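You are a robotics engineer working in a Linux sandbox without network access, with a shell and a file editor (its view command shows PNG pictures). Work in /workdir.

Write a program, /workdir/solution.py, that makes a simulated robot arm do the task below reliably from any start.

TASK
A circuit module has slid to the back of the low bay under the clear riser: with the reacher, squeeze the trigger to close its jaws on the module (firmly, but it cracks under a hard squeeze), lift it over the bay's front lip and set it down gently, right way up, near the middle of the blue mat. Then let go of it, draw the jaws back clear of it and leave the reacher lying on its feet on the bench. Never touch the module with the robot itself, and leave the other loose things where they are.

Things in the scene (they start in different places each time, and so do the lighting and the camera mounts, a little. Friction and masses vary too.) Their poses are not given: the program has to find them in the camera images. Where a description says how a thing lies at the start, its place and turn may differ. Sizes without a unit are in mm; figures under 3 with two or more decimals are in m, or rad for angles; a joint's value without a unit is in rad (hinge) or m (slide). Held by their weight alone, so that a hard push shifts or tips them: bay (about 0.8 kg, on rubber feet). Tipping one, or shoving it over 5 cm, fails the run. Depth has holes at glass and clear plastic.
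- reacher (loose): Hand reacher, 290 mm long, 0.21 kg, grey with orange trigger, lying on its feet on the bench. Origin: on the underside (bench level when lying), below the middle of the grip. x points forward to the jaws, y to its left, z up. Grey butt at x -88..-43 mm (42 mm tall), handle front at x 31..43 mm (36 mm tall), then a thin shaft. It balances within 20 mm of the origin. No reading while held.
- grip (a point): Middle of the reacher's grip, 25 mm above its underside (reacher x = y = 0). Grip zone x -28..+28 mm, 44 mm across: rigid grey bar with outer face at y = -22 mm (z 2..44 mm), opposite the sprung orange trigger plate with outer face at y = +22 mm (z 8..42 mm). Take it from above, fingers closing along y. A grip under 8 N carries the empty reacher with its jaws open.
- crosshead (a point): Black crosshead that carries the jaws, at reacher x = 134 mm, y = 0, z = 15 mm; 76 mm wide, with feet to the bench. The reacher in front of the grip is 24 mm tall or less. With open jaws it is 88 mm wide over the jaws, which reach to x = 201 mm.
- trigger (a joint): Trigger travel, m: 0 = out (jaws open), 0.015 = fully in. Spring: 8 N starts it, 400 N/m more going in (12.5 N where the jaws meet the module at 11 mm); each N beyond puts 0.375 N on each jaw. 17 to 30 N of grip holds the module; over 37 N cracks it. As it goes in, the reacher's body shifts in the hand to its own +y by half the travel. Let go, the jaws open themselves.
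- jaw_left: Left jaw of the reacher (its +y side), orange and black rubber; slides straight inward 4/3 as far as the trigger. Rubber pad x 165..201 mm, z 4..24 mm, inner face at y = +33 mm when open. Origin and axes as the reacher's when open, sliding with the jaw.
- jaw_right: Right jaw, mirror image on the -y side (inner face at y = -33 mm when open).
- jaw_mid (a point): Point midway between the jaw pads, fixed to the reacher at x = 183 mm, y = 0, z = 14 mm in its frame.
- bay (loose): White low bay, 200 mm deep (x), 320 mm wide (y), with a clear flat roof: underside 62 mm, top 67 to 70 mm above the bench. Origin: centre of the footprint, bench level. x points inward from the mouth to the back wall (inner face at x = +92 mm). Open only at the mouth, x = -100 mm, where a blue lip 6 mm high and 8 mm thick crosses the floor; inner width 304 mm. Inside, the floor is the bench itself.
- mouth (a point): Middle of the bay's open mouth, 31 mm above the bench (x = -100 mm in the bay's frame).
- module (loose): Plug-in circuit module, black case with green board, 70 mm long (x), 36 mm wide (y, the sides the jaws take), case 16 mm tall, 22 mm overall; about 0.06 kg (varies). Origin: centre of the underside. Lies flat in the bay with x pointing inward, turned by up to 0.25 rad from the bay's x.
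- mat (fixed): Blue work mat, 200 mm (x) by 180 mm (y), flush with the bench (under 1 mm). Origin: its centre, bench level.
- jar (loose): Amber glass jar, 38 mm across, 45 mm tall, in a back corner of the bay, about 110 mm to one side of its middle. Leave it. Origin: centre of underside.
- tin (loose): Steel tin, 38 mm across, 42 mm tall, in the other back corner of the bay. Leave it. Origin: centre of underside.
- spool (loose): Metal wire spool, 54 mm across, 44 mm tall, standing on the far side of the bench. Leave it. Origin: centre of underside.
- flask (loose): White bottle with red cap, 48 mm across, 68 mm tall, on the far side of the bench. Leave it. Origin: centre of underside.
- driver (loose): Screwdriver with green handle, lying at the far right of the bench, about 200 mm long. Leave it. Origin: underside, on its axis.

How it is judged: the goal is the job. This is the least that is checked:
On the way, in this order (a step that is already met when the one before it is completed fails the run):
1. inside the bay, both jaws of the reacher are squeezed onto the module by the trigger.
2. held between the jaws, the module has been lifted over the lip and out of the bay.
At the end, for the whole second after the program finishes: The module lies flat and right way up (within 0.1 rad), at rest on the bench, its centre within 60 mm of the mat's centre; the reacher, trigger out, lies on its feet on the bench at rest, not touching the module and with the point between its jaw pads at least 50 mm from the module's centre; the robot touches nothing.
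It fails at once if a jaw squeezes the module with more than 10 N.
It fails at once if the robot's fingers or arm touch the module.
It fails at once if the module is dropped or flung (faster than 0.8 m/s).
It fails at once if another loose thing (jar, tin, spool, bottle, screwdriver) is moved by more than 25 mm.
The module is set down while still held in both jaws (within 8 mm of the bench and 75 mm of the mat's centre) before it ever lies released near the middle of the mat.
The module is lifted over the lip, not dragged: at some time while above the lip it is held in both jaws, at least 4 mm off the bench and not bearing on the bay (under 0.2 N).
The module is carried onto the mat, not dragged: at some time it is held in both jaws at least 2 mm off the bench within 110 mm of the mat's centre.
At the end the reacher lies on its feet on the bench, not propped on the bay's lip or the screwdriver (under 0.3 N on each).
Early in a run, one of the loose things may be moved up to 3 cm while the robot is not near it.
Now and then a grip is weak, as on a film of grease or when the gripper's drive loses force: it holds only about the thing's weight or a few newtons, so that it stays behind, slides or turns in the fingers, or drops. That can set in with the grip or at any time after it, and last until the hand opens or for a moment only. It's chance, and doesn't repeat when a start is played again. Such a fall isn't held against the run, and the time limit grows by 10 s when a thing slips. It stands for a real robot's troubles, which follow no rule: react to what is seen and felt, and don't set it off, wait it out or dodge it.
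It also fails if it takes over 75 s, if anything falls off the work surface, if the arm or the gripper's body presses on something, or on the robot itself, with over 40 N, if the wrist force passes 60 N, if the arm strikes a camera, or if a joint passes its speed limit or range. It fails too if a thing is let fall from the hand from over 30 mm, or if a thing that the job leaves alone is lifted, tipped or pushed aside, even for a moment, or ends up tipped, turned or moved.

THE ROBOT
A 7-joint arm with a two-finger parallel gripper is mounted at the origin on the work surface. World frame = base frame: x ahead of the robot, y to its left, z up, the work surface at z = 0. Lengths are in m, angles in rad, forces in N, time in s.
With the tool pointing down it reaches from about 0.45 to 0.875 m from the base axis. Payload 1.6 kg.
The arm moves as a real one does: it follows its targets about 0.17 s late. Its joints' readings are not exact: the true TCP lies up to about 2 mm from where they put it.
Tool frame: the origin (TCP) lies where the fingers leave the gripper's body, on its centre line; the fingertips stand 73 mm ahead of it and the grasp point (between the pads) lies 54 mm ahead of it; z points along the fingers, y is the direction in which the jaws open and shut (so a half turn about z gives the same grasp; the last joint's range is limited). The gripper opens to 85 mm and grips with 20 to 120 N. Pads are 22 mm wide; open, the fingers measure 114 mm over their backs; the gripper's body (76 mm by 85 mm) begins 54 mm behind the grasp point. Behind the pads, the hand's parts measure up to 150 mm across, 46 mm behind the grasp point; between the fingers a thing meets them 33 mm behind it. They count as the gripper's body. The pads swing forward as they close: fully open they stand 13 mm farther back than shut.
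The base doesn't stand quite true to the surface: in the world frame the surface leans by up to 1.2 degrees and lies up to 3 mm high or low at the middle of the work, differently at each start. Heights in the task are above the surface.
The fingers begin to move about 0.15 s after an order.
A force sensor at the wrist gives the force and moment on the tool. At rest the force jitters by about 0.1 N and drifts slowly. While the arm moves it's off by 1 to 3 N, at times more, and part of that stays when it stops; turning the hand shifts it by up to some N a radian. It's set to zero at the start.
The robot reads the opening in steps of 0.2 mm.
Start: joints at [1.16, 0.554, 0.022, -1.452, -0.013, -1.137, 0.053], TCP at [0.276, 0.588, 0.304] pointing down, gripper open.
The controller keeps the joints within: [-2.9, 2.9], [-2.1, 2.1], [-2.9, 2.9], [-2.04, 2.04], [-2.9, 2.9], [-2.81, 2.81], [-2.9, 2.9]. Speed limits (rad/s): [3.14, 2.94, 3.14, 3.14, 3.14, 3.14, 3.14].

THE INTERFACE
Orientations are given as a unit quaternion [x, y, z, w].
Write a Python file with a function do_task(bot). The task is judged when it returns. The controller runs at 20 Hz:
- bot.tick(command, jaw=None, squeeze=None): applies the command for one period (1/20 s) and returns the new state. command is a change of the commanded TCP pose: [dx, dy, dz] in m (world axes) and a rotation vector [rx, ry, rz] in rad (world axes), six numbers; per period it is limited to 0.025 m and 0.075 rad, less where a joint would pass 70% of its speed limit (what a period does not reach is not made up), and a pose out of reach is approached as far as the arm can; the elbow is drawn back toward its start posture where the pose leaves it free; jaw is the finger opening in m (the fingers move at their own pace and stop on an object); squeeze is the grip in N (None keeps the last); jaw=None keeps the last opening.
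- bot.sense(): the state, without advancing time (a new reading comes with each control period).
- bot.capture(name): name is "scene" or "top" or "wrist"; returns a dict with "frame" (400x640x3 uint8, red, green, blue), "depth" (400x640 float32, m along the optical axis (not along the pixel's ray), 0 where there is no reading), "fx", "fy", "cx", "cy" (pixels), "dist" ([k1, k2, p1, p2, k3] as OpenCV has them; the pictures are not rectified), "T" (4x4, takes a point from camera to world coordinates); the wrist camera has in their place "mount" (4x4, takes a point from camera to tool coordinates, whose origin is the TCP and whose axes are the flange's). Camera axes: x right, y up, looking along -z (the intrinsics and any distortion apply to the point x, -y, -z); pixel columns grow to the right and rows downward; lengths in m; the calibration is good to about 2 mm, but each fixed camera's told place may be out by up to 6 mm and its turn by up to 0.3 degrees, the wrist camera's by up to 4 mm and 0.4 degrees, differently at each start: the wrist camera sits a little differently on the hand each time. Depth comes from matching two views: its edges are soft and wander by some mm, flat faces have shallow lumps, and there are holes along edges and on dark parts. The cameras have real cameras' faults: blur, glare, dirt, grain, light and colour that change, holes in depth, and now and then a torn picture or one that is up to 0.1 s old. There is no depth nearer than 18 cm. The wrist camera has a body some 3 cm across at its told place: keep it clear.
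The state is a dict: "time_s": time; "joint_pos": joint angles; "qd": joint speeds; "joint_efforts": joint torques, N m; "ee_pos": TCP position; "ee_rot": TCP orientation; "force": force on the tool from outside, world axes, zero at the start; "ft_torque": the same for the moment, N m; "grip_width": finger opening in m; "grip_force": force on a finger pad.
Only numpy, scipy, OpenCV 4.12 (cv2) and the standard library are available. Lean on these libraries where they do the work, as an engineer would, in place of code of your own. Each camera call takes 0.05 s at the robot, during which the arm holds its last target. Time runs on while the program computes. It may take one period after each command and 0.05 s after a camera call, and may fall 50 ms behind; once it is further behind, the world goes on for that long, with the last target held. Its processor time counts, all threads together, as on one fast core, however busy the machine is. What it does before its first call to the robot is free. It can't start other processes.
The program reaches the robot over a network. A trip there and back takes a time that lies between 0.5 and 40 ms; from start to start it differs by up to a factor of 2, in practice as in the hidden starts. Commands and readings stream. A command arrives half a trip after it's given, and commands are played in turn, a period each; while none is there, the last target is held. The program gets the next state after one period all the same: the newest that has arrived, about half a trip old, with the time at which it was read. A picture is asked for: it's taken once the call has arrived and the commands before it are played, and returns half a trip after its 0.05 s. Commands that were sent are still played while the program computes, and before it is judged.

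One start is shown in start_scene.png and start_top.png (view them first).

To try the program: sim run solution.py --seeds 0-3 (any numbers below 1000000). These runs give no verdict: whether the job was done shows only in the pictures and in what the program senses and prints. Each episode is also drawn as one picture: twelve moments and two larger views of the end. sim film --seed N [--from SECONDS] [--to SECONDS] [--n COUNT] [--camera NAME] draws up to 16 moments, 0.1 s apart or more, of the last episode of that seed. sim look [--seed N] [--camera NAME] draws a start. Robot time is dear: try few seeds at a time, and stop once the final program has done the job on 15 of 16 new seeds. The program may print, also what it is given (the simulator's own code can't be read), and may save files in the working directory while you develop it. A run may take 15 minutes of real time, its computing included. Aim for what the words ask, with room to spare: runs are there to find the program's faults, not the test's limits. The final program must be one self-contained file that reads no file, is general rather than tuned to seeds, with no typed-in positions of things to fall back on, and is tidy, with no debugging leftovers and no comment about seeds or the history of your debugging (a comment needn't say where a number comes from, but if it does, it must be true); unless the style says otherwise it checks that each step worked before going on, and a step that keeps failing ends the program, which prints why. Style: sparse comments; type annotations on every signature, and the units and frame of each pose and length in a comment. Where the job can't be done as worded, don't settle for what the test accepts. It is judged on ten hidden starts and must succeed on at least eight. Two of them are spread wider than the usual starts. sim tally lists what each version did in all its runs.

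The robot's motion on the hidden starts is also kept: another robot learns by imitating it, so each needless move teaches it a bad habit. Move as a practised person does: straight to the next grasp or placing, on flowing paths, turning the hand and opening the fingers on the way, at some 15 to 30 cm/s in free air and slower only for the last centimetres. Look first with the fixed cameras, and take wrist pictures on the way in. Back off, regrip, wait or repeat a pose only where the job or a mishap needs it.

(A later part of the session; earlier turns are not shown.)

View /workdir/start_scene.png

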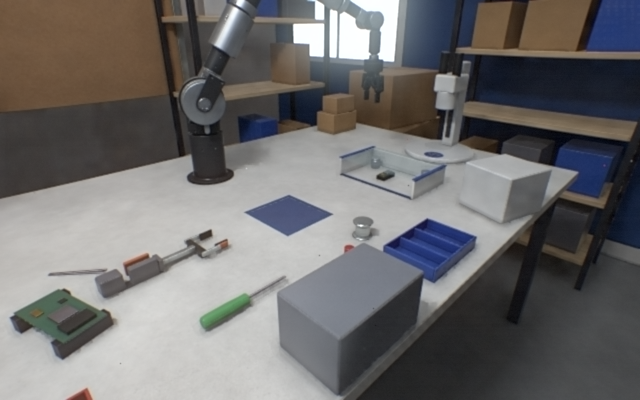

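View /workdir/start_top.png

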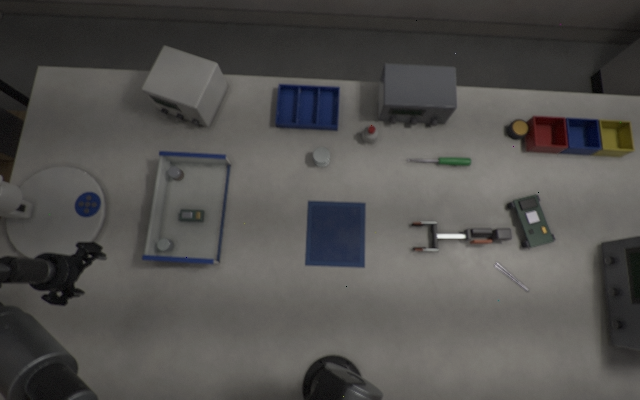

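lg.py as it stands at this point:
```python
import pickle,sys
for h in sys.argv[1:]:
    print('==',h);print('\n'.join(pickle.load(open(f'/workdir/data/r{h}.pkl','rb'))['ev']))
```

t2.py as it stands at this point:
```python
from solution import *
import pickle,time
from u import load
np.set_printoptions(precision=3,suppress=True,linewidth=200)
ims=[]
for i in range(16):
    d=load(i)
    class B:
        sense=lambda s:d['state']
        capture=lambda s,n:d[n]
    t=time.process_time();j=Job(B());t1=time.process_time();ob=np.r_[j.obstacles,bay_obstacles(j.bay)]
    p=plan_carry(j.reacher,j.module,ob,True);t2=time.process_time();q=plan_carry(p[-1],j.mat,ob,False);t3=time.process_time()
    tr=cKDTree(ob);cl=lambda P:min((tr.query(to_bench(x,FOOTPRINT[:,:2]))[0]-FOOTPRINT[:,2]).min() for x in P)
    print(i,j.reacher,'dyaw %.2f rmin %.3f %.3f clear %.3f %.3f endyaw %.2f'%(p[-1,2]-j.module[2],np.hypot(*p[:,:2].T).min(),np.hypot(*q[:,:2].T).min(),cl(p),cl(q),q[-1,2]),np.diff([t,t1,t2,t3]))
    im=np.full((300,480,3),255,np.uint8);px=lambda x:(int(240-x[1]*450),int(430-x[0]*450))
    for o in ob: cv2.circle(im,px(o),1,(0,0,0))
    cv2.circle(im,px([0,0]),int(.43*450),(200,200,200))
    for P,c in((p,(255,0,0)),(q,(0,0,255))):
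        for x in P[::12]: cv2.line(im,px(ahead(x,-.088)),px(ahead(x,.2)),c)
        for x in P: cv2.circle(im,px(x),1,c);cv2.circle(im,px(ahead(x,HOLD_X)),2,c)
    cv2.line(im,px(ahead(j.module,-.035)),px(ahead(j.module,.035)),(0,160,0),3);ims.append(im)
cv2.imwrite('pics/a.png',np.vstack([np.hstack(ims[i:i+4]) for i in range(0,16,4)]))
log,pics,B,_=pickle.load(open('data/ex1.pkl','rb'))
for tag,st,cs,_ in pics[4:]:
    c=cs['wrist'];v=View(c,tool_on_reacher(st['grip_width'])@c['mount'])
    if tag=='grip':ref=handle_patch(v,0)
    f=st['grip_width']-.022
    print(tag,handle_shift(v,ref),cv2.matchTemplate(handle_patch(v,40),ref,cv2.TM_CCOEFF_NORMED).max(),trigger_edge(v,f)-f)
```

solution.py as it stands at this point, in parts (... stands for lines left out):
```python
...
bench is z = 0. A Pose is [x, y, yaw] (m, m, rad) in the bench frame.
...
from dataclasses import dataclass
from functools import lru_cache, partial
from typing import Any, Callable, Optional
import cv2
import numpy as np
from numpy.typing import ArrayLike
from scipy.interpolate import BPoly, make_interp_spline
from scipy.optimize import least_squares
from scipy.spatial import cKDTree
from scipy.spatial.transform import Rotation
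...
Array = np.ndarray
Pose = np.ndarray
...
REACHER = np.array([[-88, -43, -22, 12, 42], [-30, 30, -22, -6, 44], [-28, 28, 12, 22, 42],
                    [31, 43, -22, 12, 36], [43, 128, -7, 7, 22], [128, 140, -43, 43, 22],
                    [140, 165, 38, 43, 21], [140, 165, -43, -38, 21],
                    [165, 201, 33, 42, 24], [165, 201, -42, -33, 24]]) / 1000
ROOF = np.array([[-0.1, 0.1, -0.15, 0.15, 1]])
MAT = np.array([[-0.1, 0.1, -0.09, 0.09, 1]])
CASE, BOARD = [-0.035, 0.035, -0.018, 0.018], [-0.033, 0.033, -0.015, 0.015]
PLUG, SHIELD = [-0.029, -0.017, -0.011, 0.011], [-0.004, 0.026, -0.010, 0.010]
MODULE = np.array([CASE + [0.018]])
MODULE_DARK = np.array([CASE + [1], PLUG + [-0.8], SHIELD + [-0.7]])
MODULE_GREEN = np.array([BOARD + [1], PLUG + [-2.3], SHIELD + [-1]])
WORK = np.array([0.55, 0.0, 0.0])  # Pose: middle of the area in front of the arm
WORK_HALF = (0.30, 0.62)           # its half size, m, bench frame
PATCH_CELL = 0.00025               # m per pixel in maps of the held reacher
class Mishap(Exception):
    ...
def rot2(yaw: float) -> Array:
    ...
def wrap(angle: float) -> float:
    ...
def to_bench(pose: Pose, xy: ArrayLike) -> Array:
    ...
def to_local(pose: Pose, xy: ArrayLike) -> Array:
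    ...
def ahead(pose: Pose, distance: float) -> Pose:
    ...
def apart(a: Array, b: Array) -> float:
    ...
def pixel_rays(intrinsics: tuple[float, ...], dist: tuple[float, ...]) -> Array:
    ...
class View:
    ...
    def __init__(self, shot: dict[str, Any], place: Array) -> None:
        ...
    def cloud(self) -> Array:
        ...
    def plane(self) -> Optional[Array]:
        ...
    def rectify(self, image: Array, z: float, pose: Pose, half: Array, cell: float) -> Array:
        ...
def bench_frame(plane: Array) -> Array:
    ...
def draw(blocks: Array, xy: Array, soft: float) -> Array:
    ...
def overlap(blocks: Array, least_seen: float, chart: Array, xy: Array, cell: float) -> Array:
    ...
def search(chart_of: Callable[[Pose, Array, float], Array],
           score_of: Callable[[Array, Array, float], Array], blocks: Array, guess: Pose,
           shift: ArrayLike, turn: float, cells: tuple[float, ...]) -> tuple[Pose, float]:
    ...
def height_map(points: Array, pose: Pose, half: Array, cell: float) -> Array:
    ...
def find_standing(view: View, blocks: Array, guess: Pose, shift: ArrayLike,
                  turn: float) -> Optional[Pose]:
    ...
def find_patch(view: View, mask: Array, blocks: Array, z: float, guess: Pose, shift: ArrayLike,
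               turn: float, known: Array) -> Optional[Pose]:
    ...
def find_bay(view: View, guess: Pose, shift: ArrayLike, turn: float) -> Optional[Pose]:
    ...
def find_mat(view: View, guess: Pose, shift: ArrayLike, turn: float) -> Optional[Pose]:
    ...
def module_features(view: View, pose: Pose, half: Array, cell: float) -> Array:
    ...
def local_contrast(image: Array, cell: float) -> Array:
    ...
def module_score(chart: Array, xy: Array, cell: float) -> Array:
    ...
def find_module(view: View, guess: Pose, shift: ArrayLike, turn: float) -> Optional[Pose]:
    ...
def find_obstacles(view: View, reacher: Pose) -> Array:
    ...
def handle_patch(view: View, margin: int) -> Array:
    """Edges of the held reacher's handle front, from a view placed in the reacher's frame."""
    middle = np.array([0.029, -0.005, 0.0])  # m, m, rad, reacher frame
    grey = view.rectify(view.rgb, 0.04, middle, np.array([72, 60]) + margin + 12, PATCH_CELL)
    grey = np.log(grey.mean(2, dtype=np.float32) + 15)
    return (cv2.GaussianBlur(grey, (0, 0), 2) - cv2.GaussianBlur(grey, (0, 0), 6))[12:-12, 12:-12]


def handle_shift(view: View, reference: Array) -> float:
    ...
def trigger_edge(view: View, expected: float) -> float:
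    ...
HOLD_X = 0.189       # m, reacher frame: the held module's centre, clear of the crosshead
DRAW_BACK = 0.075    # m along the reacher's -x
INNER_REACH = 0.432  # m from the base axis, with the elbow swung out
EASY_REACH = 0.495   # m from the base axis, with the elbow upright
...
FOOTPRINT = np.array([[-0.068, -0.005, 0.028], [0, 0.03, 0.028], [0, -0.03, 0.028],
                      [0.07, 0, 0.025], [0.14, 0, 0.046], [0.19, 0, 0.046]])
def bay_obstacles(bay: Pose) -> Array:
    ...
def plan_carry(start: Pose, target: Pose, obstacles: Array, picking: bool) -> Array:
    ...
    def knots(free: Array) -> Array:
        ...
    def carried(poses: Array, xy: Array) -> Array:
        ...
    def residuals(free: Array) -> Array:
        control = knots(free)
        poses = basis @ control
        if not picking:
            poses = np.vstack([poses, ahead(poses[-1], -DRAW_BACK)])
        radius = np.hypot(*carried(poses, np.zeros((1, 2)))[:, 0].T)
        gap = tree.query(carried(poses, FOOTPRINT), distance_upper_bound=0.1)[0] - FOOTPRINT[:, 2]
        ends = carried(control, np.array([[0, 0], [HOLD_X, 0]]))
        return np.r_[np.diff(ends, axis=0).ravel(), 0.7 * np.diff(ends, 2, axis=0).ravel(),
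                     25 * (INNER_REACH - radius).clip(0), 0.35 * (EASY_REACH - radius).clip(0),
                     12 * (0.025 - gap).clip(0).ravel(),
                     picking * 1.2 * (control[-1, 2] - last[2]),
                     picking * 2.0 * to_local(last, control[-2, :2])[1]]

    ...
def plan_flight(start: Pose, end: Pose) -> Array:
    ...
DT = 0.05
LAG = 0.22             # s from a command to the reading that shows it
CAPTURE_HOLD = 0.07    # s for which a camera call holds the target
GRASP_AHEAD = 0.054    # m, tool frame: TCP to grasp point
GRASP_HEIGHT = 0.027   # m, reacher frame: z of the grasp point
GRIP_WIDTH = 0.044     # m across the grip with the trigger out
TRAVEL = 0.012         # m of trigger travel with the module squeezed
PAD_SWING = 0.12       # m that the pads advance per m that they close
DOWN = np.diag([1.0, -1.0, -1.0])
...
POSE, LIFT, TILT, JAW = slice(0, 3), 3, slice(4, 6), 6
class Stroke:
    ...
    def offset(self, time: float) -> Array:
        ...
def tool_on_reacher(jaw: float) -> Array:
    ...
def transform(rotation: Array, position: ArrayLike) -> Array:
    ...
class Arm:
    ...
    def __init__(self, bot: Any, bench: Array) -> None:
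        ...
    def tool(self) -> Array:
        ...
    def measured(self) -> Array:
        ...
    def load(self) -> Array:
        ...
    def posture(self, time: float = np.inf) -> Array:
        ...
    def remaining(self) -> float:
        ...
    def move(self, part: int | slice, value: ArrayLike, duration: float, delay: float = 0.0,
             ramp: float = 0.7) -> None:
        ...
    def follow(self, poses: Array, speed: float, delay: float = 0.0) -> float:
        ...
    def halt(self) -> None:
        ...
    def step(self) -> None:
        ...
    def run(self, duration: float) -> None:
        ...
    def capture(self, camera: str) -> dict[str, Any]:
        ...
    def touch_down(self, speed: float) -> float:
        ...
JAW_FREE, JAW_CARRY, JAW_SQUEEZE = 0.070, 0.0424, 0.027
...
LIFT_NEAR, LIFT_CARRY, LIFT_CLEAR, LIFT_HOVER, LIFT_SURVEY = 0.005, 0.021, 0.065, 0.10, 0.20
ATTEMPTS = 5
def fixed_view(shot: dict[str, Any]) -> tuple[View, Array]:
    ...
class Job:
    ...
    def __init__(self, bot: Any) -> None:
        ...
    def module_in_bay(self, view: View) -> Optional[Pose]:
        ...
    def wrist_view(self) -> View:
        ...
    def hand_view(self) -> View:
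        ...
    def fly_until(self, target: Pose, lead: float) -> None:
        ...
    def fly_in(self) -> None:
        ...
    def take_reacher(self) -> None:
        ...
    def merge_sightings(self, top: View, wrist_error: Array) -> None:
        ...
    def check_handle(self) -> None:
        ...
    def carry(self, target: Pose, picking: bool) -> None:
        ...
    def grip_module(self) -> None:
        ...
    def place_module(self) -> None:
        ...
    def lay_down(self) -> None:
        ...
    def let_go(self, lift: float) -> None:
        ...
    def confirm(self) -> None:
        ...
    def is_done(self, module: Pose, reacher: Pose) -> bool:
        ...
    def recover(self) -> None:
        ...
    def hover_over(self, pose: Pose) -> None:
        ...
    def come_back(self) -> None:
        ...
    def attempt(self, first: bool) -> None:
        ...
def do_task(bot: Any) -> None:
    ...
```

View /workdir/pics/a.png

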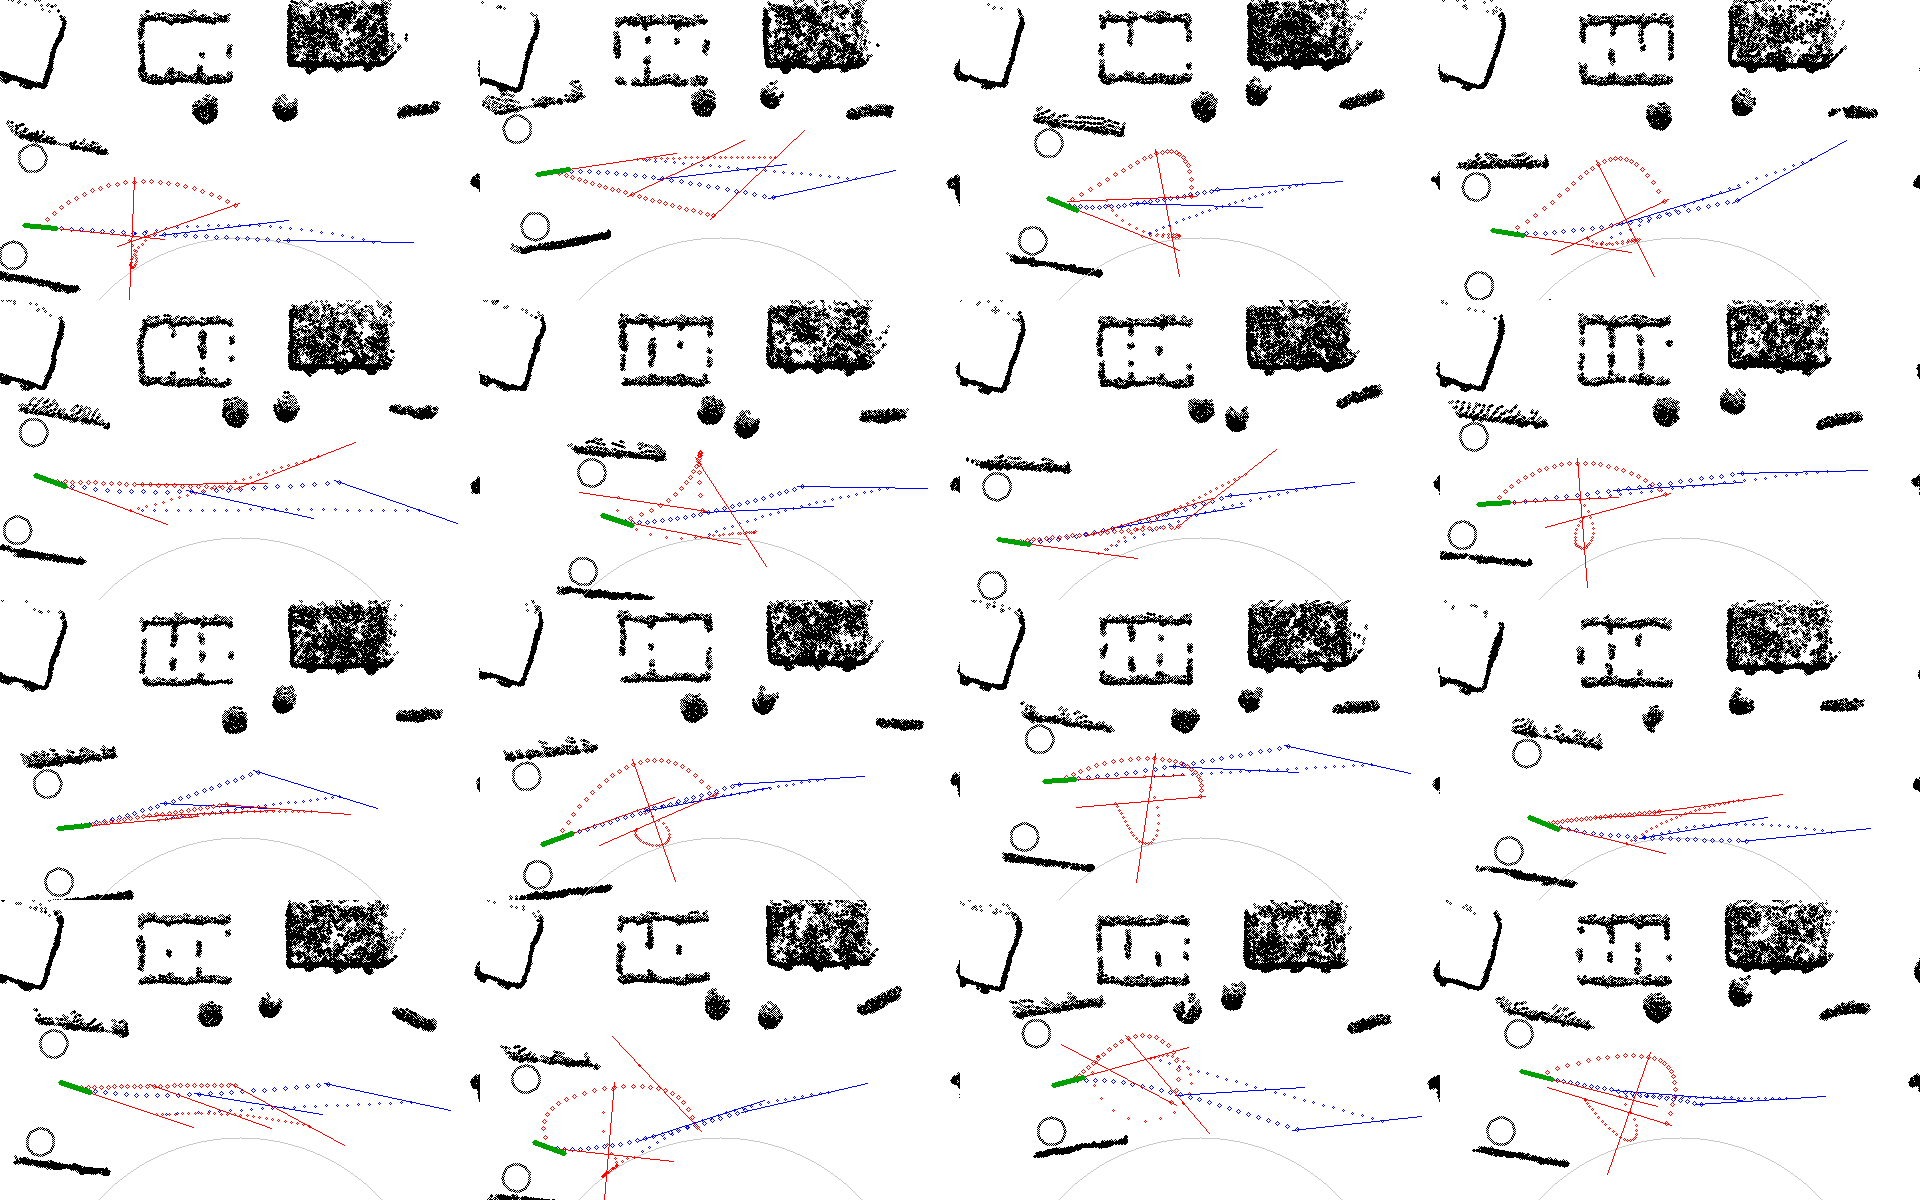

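```bash
cd /workdir; python3 - <<'E'
s=open('solution.py').read()
s=s.replace("""                     picking * 1.2 * (control[-1, 2] - last[2]),
""","""                     0.2 * np.diff(control[:, 2]),
                     (1.2 if picking else 0.2) * (control[-1, 2] - last[2]),
""")
s=s.replace("""    grey = np.log(grey.mean(2, dtype=np.float32) + 15)
    return (cv2.GaussianBlur(grey, (0, 0), 2) - cv2.GaussianBlur(grey, (0, 0), 6))[12:-12, 12:-12]
""","""    grey = cv2.GaussianBlur(np.log(grey.mean(2, dtype=np.float32) + 15), (0, 0), 2)
    gy, gx = np.gradient(grey[12:-12, 12:-12])
    return np.dstack([gx * gx - gy * gy, 2 * gx * gy]) / (gx * gx + gy * gy + 1e-4)[..., None]
""").replace("np.array([72, 60])","np.array([76, 80])")
open('solution.py','w').write(s)
E
sed -i 's/plan_carry(p\[-1\],j.mat/plan_carry(p[-1],np.r_[j.mat[:2],j.module[2]]/' t2.py; python3 t2.py; cat solution.py harness.py > dev.py; sim run dev.py --seeds 1 | tee out.txt; python3 lg.py $(awk '/^ *log /{print $2}' out.txt)
```

```text
0 [ 0.418 -0.297  1.555] dyaw 0.01 rmin 0.447 0.470 clear 0.012 0.012 endyaw 1.47 [0.203 0.031 0.016]
1 [ 0.558 -0.303  1.794] dyaw -0.00 rmin 0.588 0.550 clear 0.046 0.046 endyaw 1.85 [0.172 0.014 0.014]
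2 [ 0.546 -0.228  1.635] dyaw 0.01 rmin 0.450 0.450 clear 0.029 0.029 endyaw 1.23 [0.179 0.017 0.018]
3 [ 0.601 -0.293  2.074] dyaw 0.01 rmin 0.451 0.452 clear 0.033 0.048 endyaw 1.41 [0.18  0.014 0.014]
4 [ 0.488 -0.4    1.236] dyaw 0.01 rmin 0.481 0.478 clear 0.038 0.038 endyaw 1.16 [0.182 0.017 0.016]
5 [ 0.538 -0.373  1.555] dyaw 0.12 rmin 0.431 0.431 clear 0.045 0.045 endyaw 1.38 [0.175 0.038 0.033]
6 [ 0.54  -0.256  1.675] dyaw 0.01 rmin 0.445 0.432 clear 0.032 0.032 endyaw 1.54 [0.179 0.016 0.024]
7 [ 0.575 -0.328  1.595] dyaw 0.00 rmin 0.533 0.523 clear 0.023 0.023 endyaw 1.62 [0.173 0.015 0.011]
8 [ 0.518 -0.222  1.276] dyaw -0.00 rmin 0.484 0.489 clear 0.036 0.036 endyaw 1.64 [0.174 0.014 0.01 ]
9 [ 0.558 -0.233  1.635] dyaw -0.00 rmin 0.512 0.519 clear 0.014 0.014 endyaw 1.93 [0.169 0.011 0.011]
10 [ 0.59  -0.382  1.356] dyaw -0.00 rmin 0.566 0.549 clear 0.025 0.026 endyaw 1.65 [0.171 0.018 0.014]
11 [ 0.44  -0.337  1.675] dyaw 0.14 rmin 0.431 0.431 clear 0.023 0.023 endyaw 1.36 [0.166 0.036 0.062]
12 [ 0.506 -0.382  1.356] dyaw 0.01 rmin 0.481 0.481 clear 0.032 0.032 endyaw 1.19 [0.173 0.014 0.014]
13 [ 0.529 -0.242  1.794] dyaw 0.25 rmin 0.429 0.429 clear 0.023 0.023 endyaw 1.49 [0.171 0.038 0.026]
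14 [ 0.464 -0.405  1.675] dyaw -0.01 rmin 0.563 0.583 clear 0.029 0.029 endyaw 1.94 [0.17  0.016 0.014]
15 [ 0.514 -0.236  1.635] dyaw 0.00 rmin 0.516 0.466 clear 0.025 0.025 endyaw 1.47 [0.172 0.013 0.013]
grip 0.0 0.9998609 0.002999999999999999
lift 0.0 0.84226066 0.002999999999999999
pre 0.0 0.66455257 0.002999999999999999
in 0.0 0.6547534 0.002999999999999999
sq 0.00025 0.5403556 0.0032499999999999994
up 0.0005 0.5456531 0.0032499999999999994
out 0.00025 0.5583994 0.0032499999999999994
mat 0.00025 0.6016886 0.0032499999999999994
seed 1: ran (40.54 s, 0.39 s of it while the program computed)
  peaks (forces smoothed over 0.04 s; joint_speed as a share of its limit): {'wrist_N': 16.26, 'joint_speed': 0.23}
  printed:
    At 11.4 s: the jaws did not close on the module.
    At 21.7 s: the jaws did not close on the module.
    Done: the module is on the mat and the reacher lies clear of it.
    log 81893
seed 1 drawn, picture: /workdir/pics/film_21_1.png
1 run
== 81893
0.14 search REACHER [ 0.5581 -0.3032  1.7944] 0.91 51ms
0.14 search ROOF [ 0.5711  0.3715 -1.388 ] 0.99 41ms
0.22 search MAT [0.4756 0.0135 0.2069] 0.99 31ms
0.22 search MODULE_GREEN [0.5735 0.37   1.721 ] 0.76 16ms
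1.19 search MODULE_GREEN [0.5432 0.3014 1.4271] 0.16 19ms
1.48 search MODULE_GREEN [0.5823 0.3491 1.721 ] 0.28 15ms
3.27 search MAT [ 0.479  -0.0175  0.2345] 0.99 27ms
4.10 search REACHER [ 0.5826 -0.3386  1.7944] 0.96 39ms
4.48 search REACHER [ 0.5817 -0.3347  1.7944] 0.97 35ms
6.21 trigger_edge 2.75 0ms
6.21 search ROOF [0.5711 0.3715 1.7536] 0.99 39ms
6.27 search MODULE_GREEN [0.5735 0.37   1.6883] 0.74 18ms
6.27 merge_sightings (array([0.5761, 0.3706, 1.6883]), [[3.4, -31.0], [24.5, -35.5]]) 63ms
6.27 plan_carry rmin 0.596 dyaw -0.00 end [0.598  0.1828 1.6869] 17ms
6.95 handle_shift 0.0 3ms
8.73 handle_shift 0.0 5ms
9.93 handle_shift 0.79 4ms
10.43 touch_down 3.6 trim [ 0.4  0.   0.  -0.4  0.   0.   0. ] 18ms
14.66 search MODULE_GREEN [0.5768 0.3566 1.721 ] 0.68 19ms
16.24 search REACHER [0.5971 0.1908 1.6869] 0.95 47ms
16.38 search REACHER [0.5969 0.1928 1.6869] 0.95 35ms
18.27 plan_carry rmin 0.627 dyaw -0.00 end [0.605  0.1697 1.7207] 19ms
18.95 handle_shift 0.56 3ms
19.14 handle_shift 0.79 5ms
19.68 handle_shift 0.79 5ms
20.73 touch_down -1.4 trim [ 0.5  0.  -0.6 -0.4  0.  -0.6  0. ] 33ms
24.81 search MODULE_GREEN [0.5761 0.3544 1.721 ] 0.76 23ms
26.49 search REACHER [0.605  0.1697 1.7207] 0.97 47ms
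26.63 search REACHER [0.6042 0.1696 1.7406] 0.97 39ms
28.52 plan_carry rmin 0.627 dyaw 0.00 end [0.6044 0.1676 1.7211] 15ms
29.20 handle_shift 0.0 2ms
29.39 handle_shift 0.0 2ms
29.82 handle_shift 0.0 5ms
30.62 touch_down 0.9 trim [ 0.   0.  -1.2 -0.4  0.  -0.6  0. ] 26ms
31.66 grip_module (0.0316, 24.5) 161ms
31.66 plan_carry rmin 0.553 dyaw 0.12 end [ 0.5293 -0.1679  1.844 ] 20ms
32.35 handle_shift 0.0 4ms
32.88 handle_shift 0.0 5ms
34.77 handle_shift 0.0 2ms
35.22 touch_down 4.3 trim [ 0.   0.  -1.2 -0.4  0.  -0.6  0. ] 14ms
37.57 touch_down 2.7 trim [ 0.   0.  -1.2 -0.4  0.  -0.6  0. ] 24ms
39.01 search MODULE [0.4778 0.0192 1.8456] 0.94 15ms
39.07 search REACHER [ 0.5484 -0.2363  1.844 ] 0.81 23ms
```

```bash
cd /workdir; cat > v4.py <<'E'
import pickle,sys,cv2,numpy as np
from scipy.spatial.transform import Rotation as Rot
np.set_printoptions(precision=3,suppress=True,linewidth=200)
R=pickle.load(open(f'data/r{sys.argv[1]}.pkl','rb'))
W=[p for p in R['pics'] if p[0]=='wrist']
for n,a,c,b in W[:7]: print(round(a['time_s'],3),round(b['time_s'],3),a['ee_pos'],b['ee_pos']-a['ee_pos'])
ims=[p[2]['frame'][...,::-1] for p in W[:12]];ims+=[ims[0]*0]*12
cv2.imwrite('pics/a.png',np.vstack([np.hstack(ims[i:i+3]) for i in range(0,12,3)]))
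S=[l[2] for l in R['log']];t=np.array([s['time_s'] for s in S]);P=np.array([s['ee_pos'] for s in S])
v=np.linalg.norm(np.diff(P,axis=0),axis=1)/np.diff(t);print(np.round(v[:110]*100).astype(int));print(np.round(np.diff(t)[:40]*1e3))
for a,b in zip(sys.argv[2::2],sys.argv[3::2]):
  for c,j,s in R['log']:
    if float(a)<s['time_s']<float(b): print('%.2f dz%.1f z%.1f j%.1f w%.1f f%.1f'%(s['time_s'],c[2]*1e3,s['ee_pos'][2]*1e3,j*1e3,s['grip_width']*1e3,s['grip_force']),np.round(s['force'],1),np.round(Rot.from_quat(s['ee_rot']).inv().apply(s['ft_torque']),2))
E
python3 v4.py 81893 20.4 21.9 34.7 36.1
```

View /workdir/pics/a.png

```text
1.108 1.192 [0.321 0.534 0.303] [ 0.014 -0.017 -0.   ]
1.392 1.475 [0.364 0.478 0.303] [ 0.013 -0.019 -0.001]
3.175 3.267 [0.547 0.048 0.299] [ 0.005 -0.025 -0.   ]
4.017 4.1 [ 0.567 -0.169  0.242] [-0.    -0.023 -0.011]
4.4 4.483 [ 0.564 -0.263  0.195] [ 0.001 -0.019 -0.011]
6.117 6.208 [ 0.584 -0.335  0.08 ] [-0. -0. -0.]
6.867 6.95 [ 0.584 -0.334  0.098] [0.001 0.004 0.003]
[ 0  0  0  0  1  2  5  7 10 13 16 18 21 23 24 28 23 20 24 29 24 20 24 26 27 27 27 27 27 27 27 27 27 27 27 27 27 27 27 27 27 27 27 27 27 27 27 26 27 27 27 27 27 28 21 20 24 27 28 28 28 28 28 29 29 29
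 29 29 31 26 23 25 27 27 26 20 17 18 19 18 17 15 14 13 12 11 10 10  9  8  6  5  4  2  1  1  0  0  0  0  0  0  0  0  0  0  0  0  0  0]
[ 50.  50.  50.  50.  50.  50.  50.  50.  50.  50.  50.  50.  50.  50.  50. 133.  50.  50.  50. 133.  50.  50.  50.  50.  50.  50.  50.  50.  50.  50.  50.  50.  50.  50.  50.  50.  50.  50.  50.
  50.]
20.43 dz-0.4 z81.5 j42.4 w42.5 f8.5 [ 1.6  1.9 -2.5] [-0.01  0.02  0.  ]
20.48 dz-0.4 z81.1 j42.4 w42.5 f8.5 [ 1.3  1.6 -2.4] [-0.01  0.02  0.02]
20.52 dz-0.4 z80.7 j42.4 w42.5 f8.5 [ 1.4  1.7 -2.1] [-0.    0.02  0.03]
20.57 dz-0.4 z80.3 j42.4 w42.5 f8.5 [ 1.2  1.4 -2.2] [-0.    0.03  0.02]
20.62 dz-0.4 z79.8 j42.4 w42.5 f8.5 [ 1.2  1.1 -2.3] [-0.    0.02  0.01]
20.68 dz-0.4 z79.4 j42.4 w42.5 f8.5 [ 1.2  1.4 -1.2] [-0.01  0.03  0.01]
20.73 dz-0.4 z79.1 j42.4 w42.5 f8.4 [0.8 2.  2. ] [ 0.01 -0.01  0.02]
20.77 dz2.4 z78.9 j42.3 w42.5 f8.3 [0.6 2.1 2.1] [ 0.06 -0.04  0.04]
20.82 dz0.8 z78.6 j41.9 w42.5 f8.4 [0.8 2.2 2.1] [ 0.01 -0.01  0.03]
20.88 dz0.3 z78.5 j41.1 w42.5 f8.4 [0.9 1.9 1.6] [-0.01 -0.03  0.03]
20.93 dz0.1 z78.5 j39.8 w42.5 f8.6 [1.3 2.1 1.7] [-0.04 -0.01  0.02]
20.98 dz0.1 z78.6 j38.5 w42.3 f9.0 [2.  1.6 0.5] [-0.16 -0.08 -0.01]
21.02 dz0.1 z78.8 j37.3 w41.6 f9.1 [ 1.2  1.5 -1.5] [0.01 0.01 0.02]
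21.07 dz0.1 z79.1 j36.0 w40.5 f9.5 [ 0.6  1.4 -2.1] [0.03 0.06 0.03]
21.12 dz0.1 z79.6 j34.7 w39.2 f10.1 [ 0.9  1.7 -2.1] [0.02 0.04 0.03]
21.18 dz0.1 z80.1 j33.4 w37.9 f10.6 [ 1.2  1.7 -2.6] [0.02 0.05 0.03]
21.23 dz0.1 z80.8 j32.1 w36.6 f11.1 [ 0.9  1.5 -2.6] [0.03 0.05 0.04]
21.27 dz0.0 z81.3 j30.8 w35.3 f11.6 [ 1.1  2.  -2.2] [0.01 0.06 0.02]
21.32 dz0.0 z81.8 j29.6 w34.0 f12.1 [ 0.9  1.8 -2.1] [0.01 0.06 0.04]
21.38 dz0.0 z82.3 j28.3 w32.8 f12.6 [ 0.8  1.4 -2. ] [-0.01  0.05  0.01]
21.43 dz0.0 z82.5 j27.5 w31.5 f13.1 [ 1.1  1.7 -1.8] [0.01 0.05 0.02]
21.48 dz0.0 z82.6 j27.1 w30.4 f13.6 [ 0.8  1.9 -1.7] [0.04 0.07 0.02]
21.52 dz0.0 z82.5 j27.0 w29.1 f14.6 [ 0.7  1.8 -1.3] [-0.01  0.14  0.07]
21.57 dz0.0 z82.4 j27.0 w28.3 f25.0 [ 1.   1.9 -1. ] [-0.05  0.24  0.02]
21.62 dz0.0 z82.3 j27.0 w28.3 f25.0 [ 1.   1.9 -1. ] [-0.02  0.31  0.01]
21.68 dz0.0 z82.3 j27.0 w28.3 f25.1 [ 1.   2.1 -0.7] [-0.02  0.35  0.01]
21.73 dz0.0 z82.2 j27.0 w28.3 f25.1 [ 0.9  1.9 -0.3] [-0.03  0.38 -0.01]
21.77 dz0.0 z82.2 j27.0 w28.3 f25.1 [ 1.1  2.1 -0.4] [-0.02  0.41 -0.01]
21.82 dz0.0 z82.1 j27.0 w28.3 f25.2 [ 1.1  2.3 -0.2] [-0.02  0.43  0.  ]
21.88 dz0.0 z82.1 j27.0 w28.3 f25.1 [ 1.2  2.  -0.5] [-0.05  0.37  0.02]
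34.82 dz-0.1 z88.7 j27.0 w31.6 f24.3 [ 1.3  1.7 -3. ] [-0.03 -0.1   0.03]
34.87 dz-0.3 z87.8 j27.0 w31.6 f24.3 [ 1.5  1.8 -3.2] [-0.03 -0.1   0.01]
34.92 dz-0.3 z87.5 j27.0 w31.6 f24.3 [ 1.4  1.7 -2.6] [-0.03 -0.1   0.02]
34.97 dz-0.3 z87.4 j27.0 w31.6 f24.3 [ 1.4  1.7 -2.4] [-0.04 -0.09  0.02]
35.02 dz-0.3 z87.4 j27.0 w31.6 f24.3 [ 1.5  1.8 -2.4] [-0.03 -0.09  0.03]
35.07 dz-0.3 z87.2 j27.0 w31.6 f24.3 [ 1.7  1.9 -2.3] [-0.04 -0.1   0.01]
35.12 dz-0.3 z87.0 j27.0 w31.6 f24.3 [ 1.4  1.7 -2.4] [-0.03 -0.08  0.02]
35.17 dz-0.3 z86.5 j27.0 w31.6 f24.4 [ 1.3  1.9 -2.2] [-0.02 -0.03  0.02]
35.22 dz-0.3 z86.2 j27.0 w31.6 f24.5 [ 1.3  1.7 -1.9] [-0.03  0.02  0.04]
35.27 dz1.8 z85.8 j27.1 w31.6 f24.6 [ 1.5  1.8 -1.2] [-0.03  0.1   0.03]
35.32 dz0.0 z85.4 j27.7 w31.6 f24.7 [ 1.9  1.7 -0.9] [-0.05  0.17  0.06]
35.37 dz0.0 z85.4 j29.0 w31.6 f24.7 [ 1.6  1.8 -0.5] [-0.04  0.19  0.05]
35.42 dz0.0 z85.4 j30.8 w31.6 f24.7 [ 1.3  1.9 -0.6] [-0.04  0.19  0.06]
35.47 dz-0.1 z85.5 j32.8 w31.6 f24.7 [ 1.4  1.8 -0.5] [-0.05  0.18  0.07]
35.52 dz-0.2 z85.5 j34.7 w31.6 f24.7 [ 1.6  1.6 -0.9] [-0.05  0.17  0.06]
35.57 dz-0.2 z85.5 j36.6 w31.6 f24.7 [ 1.3  2.  -1. ] [-0.06  0.15  0.07]
35.62 dz-0.2 z85.5 j38.5 w32.4 f12.4 [ 1.3  2.3 -1.9] [-0.04  0.1   0.01]
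35.67 dz-0.2 z85.6 j40.4 w34.0 f11.5 [ 1.7  2.2 -1.6] [-0.07  0.03  0.02]
35.72 dz-0.1 z85.6 j41.7 w35.9 f10.7 [ 1.1  2.1 -1.4] [-0.05  0.05  0.04]
35.77 dz-0.1 z85.6 j42.3 w37.7 f9.9 [ 1.   2.2 -1.4] [-0.02  0.05  0.03]
35.82 dz-0.0 z85.5 j42.4 w39.7 f9.2 [ 1.1  2.  -1.8] [-0.03  0.08  0.03]
35.87 dz0.1 z85.4 j42.4 w41.2 f8.7 [ 1.3  2.3 -1.9] [-0.06  0.03  0.02]
35.92 dz0.5 z85.4 j42.4 w42.1 f8.5 [ 1.2  2.  -1.8] [-0.02  0.02  0.02]
35.97 dz0.9 z85.4 j42.4 w42.3 f8.5 [ 1.2  1.9 -1.7] [-0.01  0.03  0.03]
36.02 dz0.9 z85.5 j42.4 w42.5 f8.5 [ 1.3  1.9 -1.9] [-0.02  0.04  0.03]
36.07 dz0.5 z85.7 j42.4 w42.5 f8.5 [ 1.2  2.1 -1.9] [-0.01  0.03  0.02]
```

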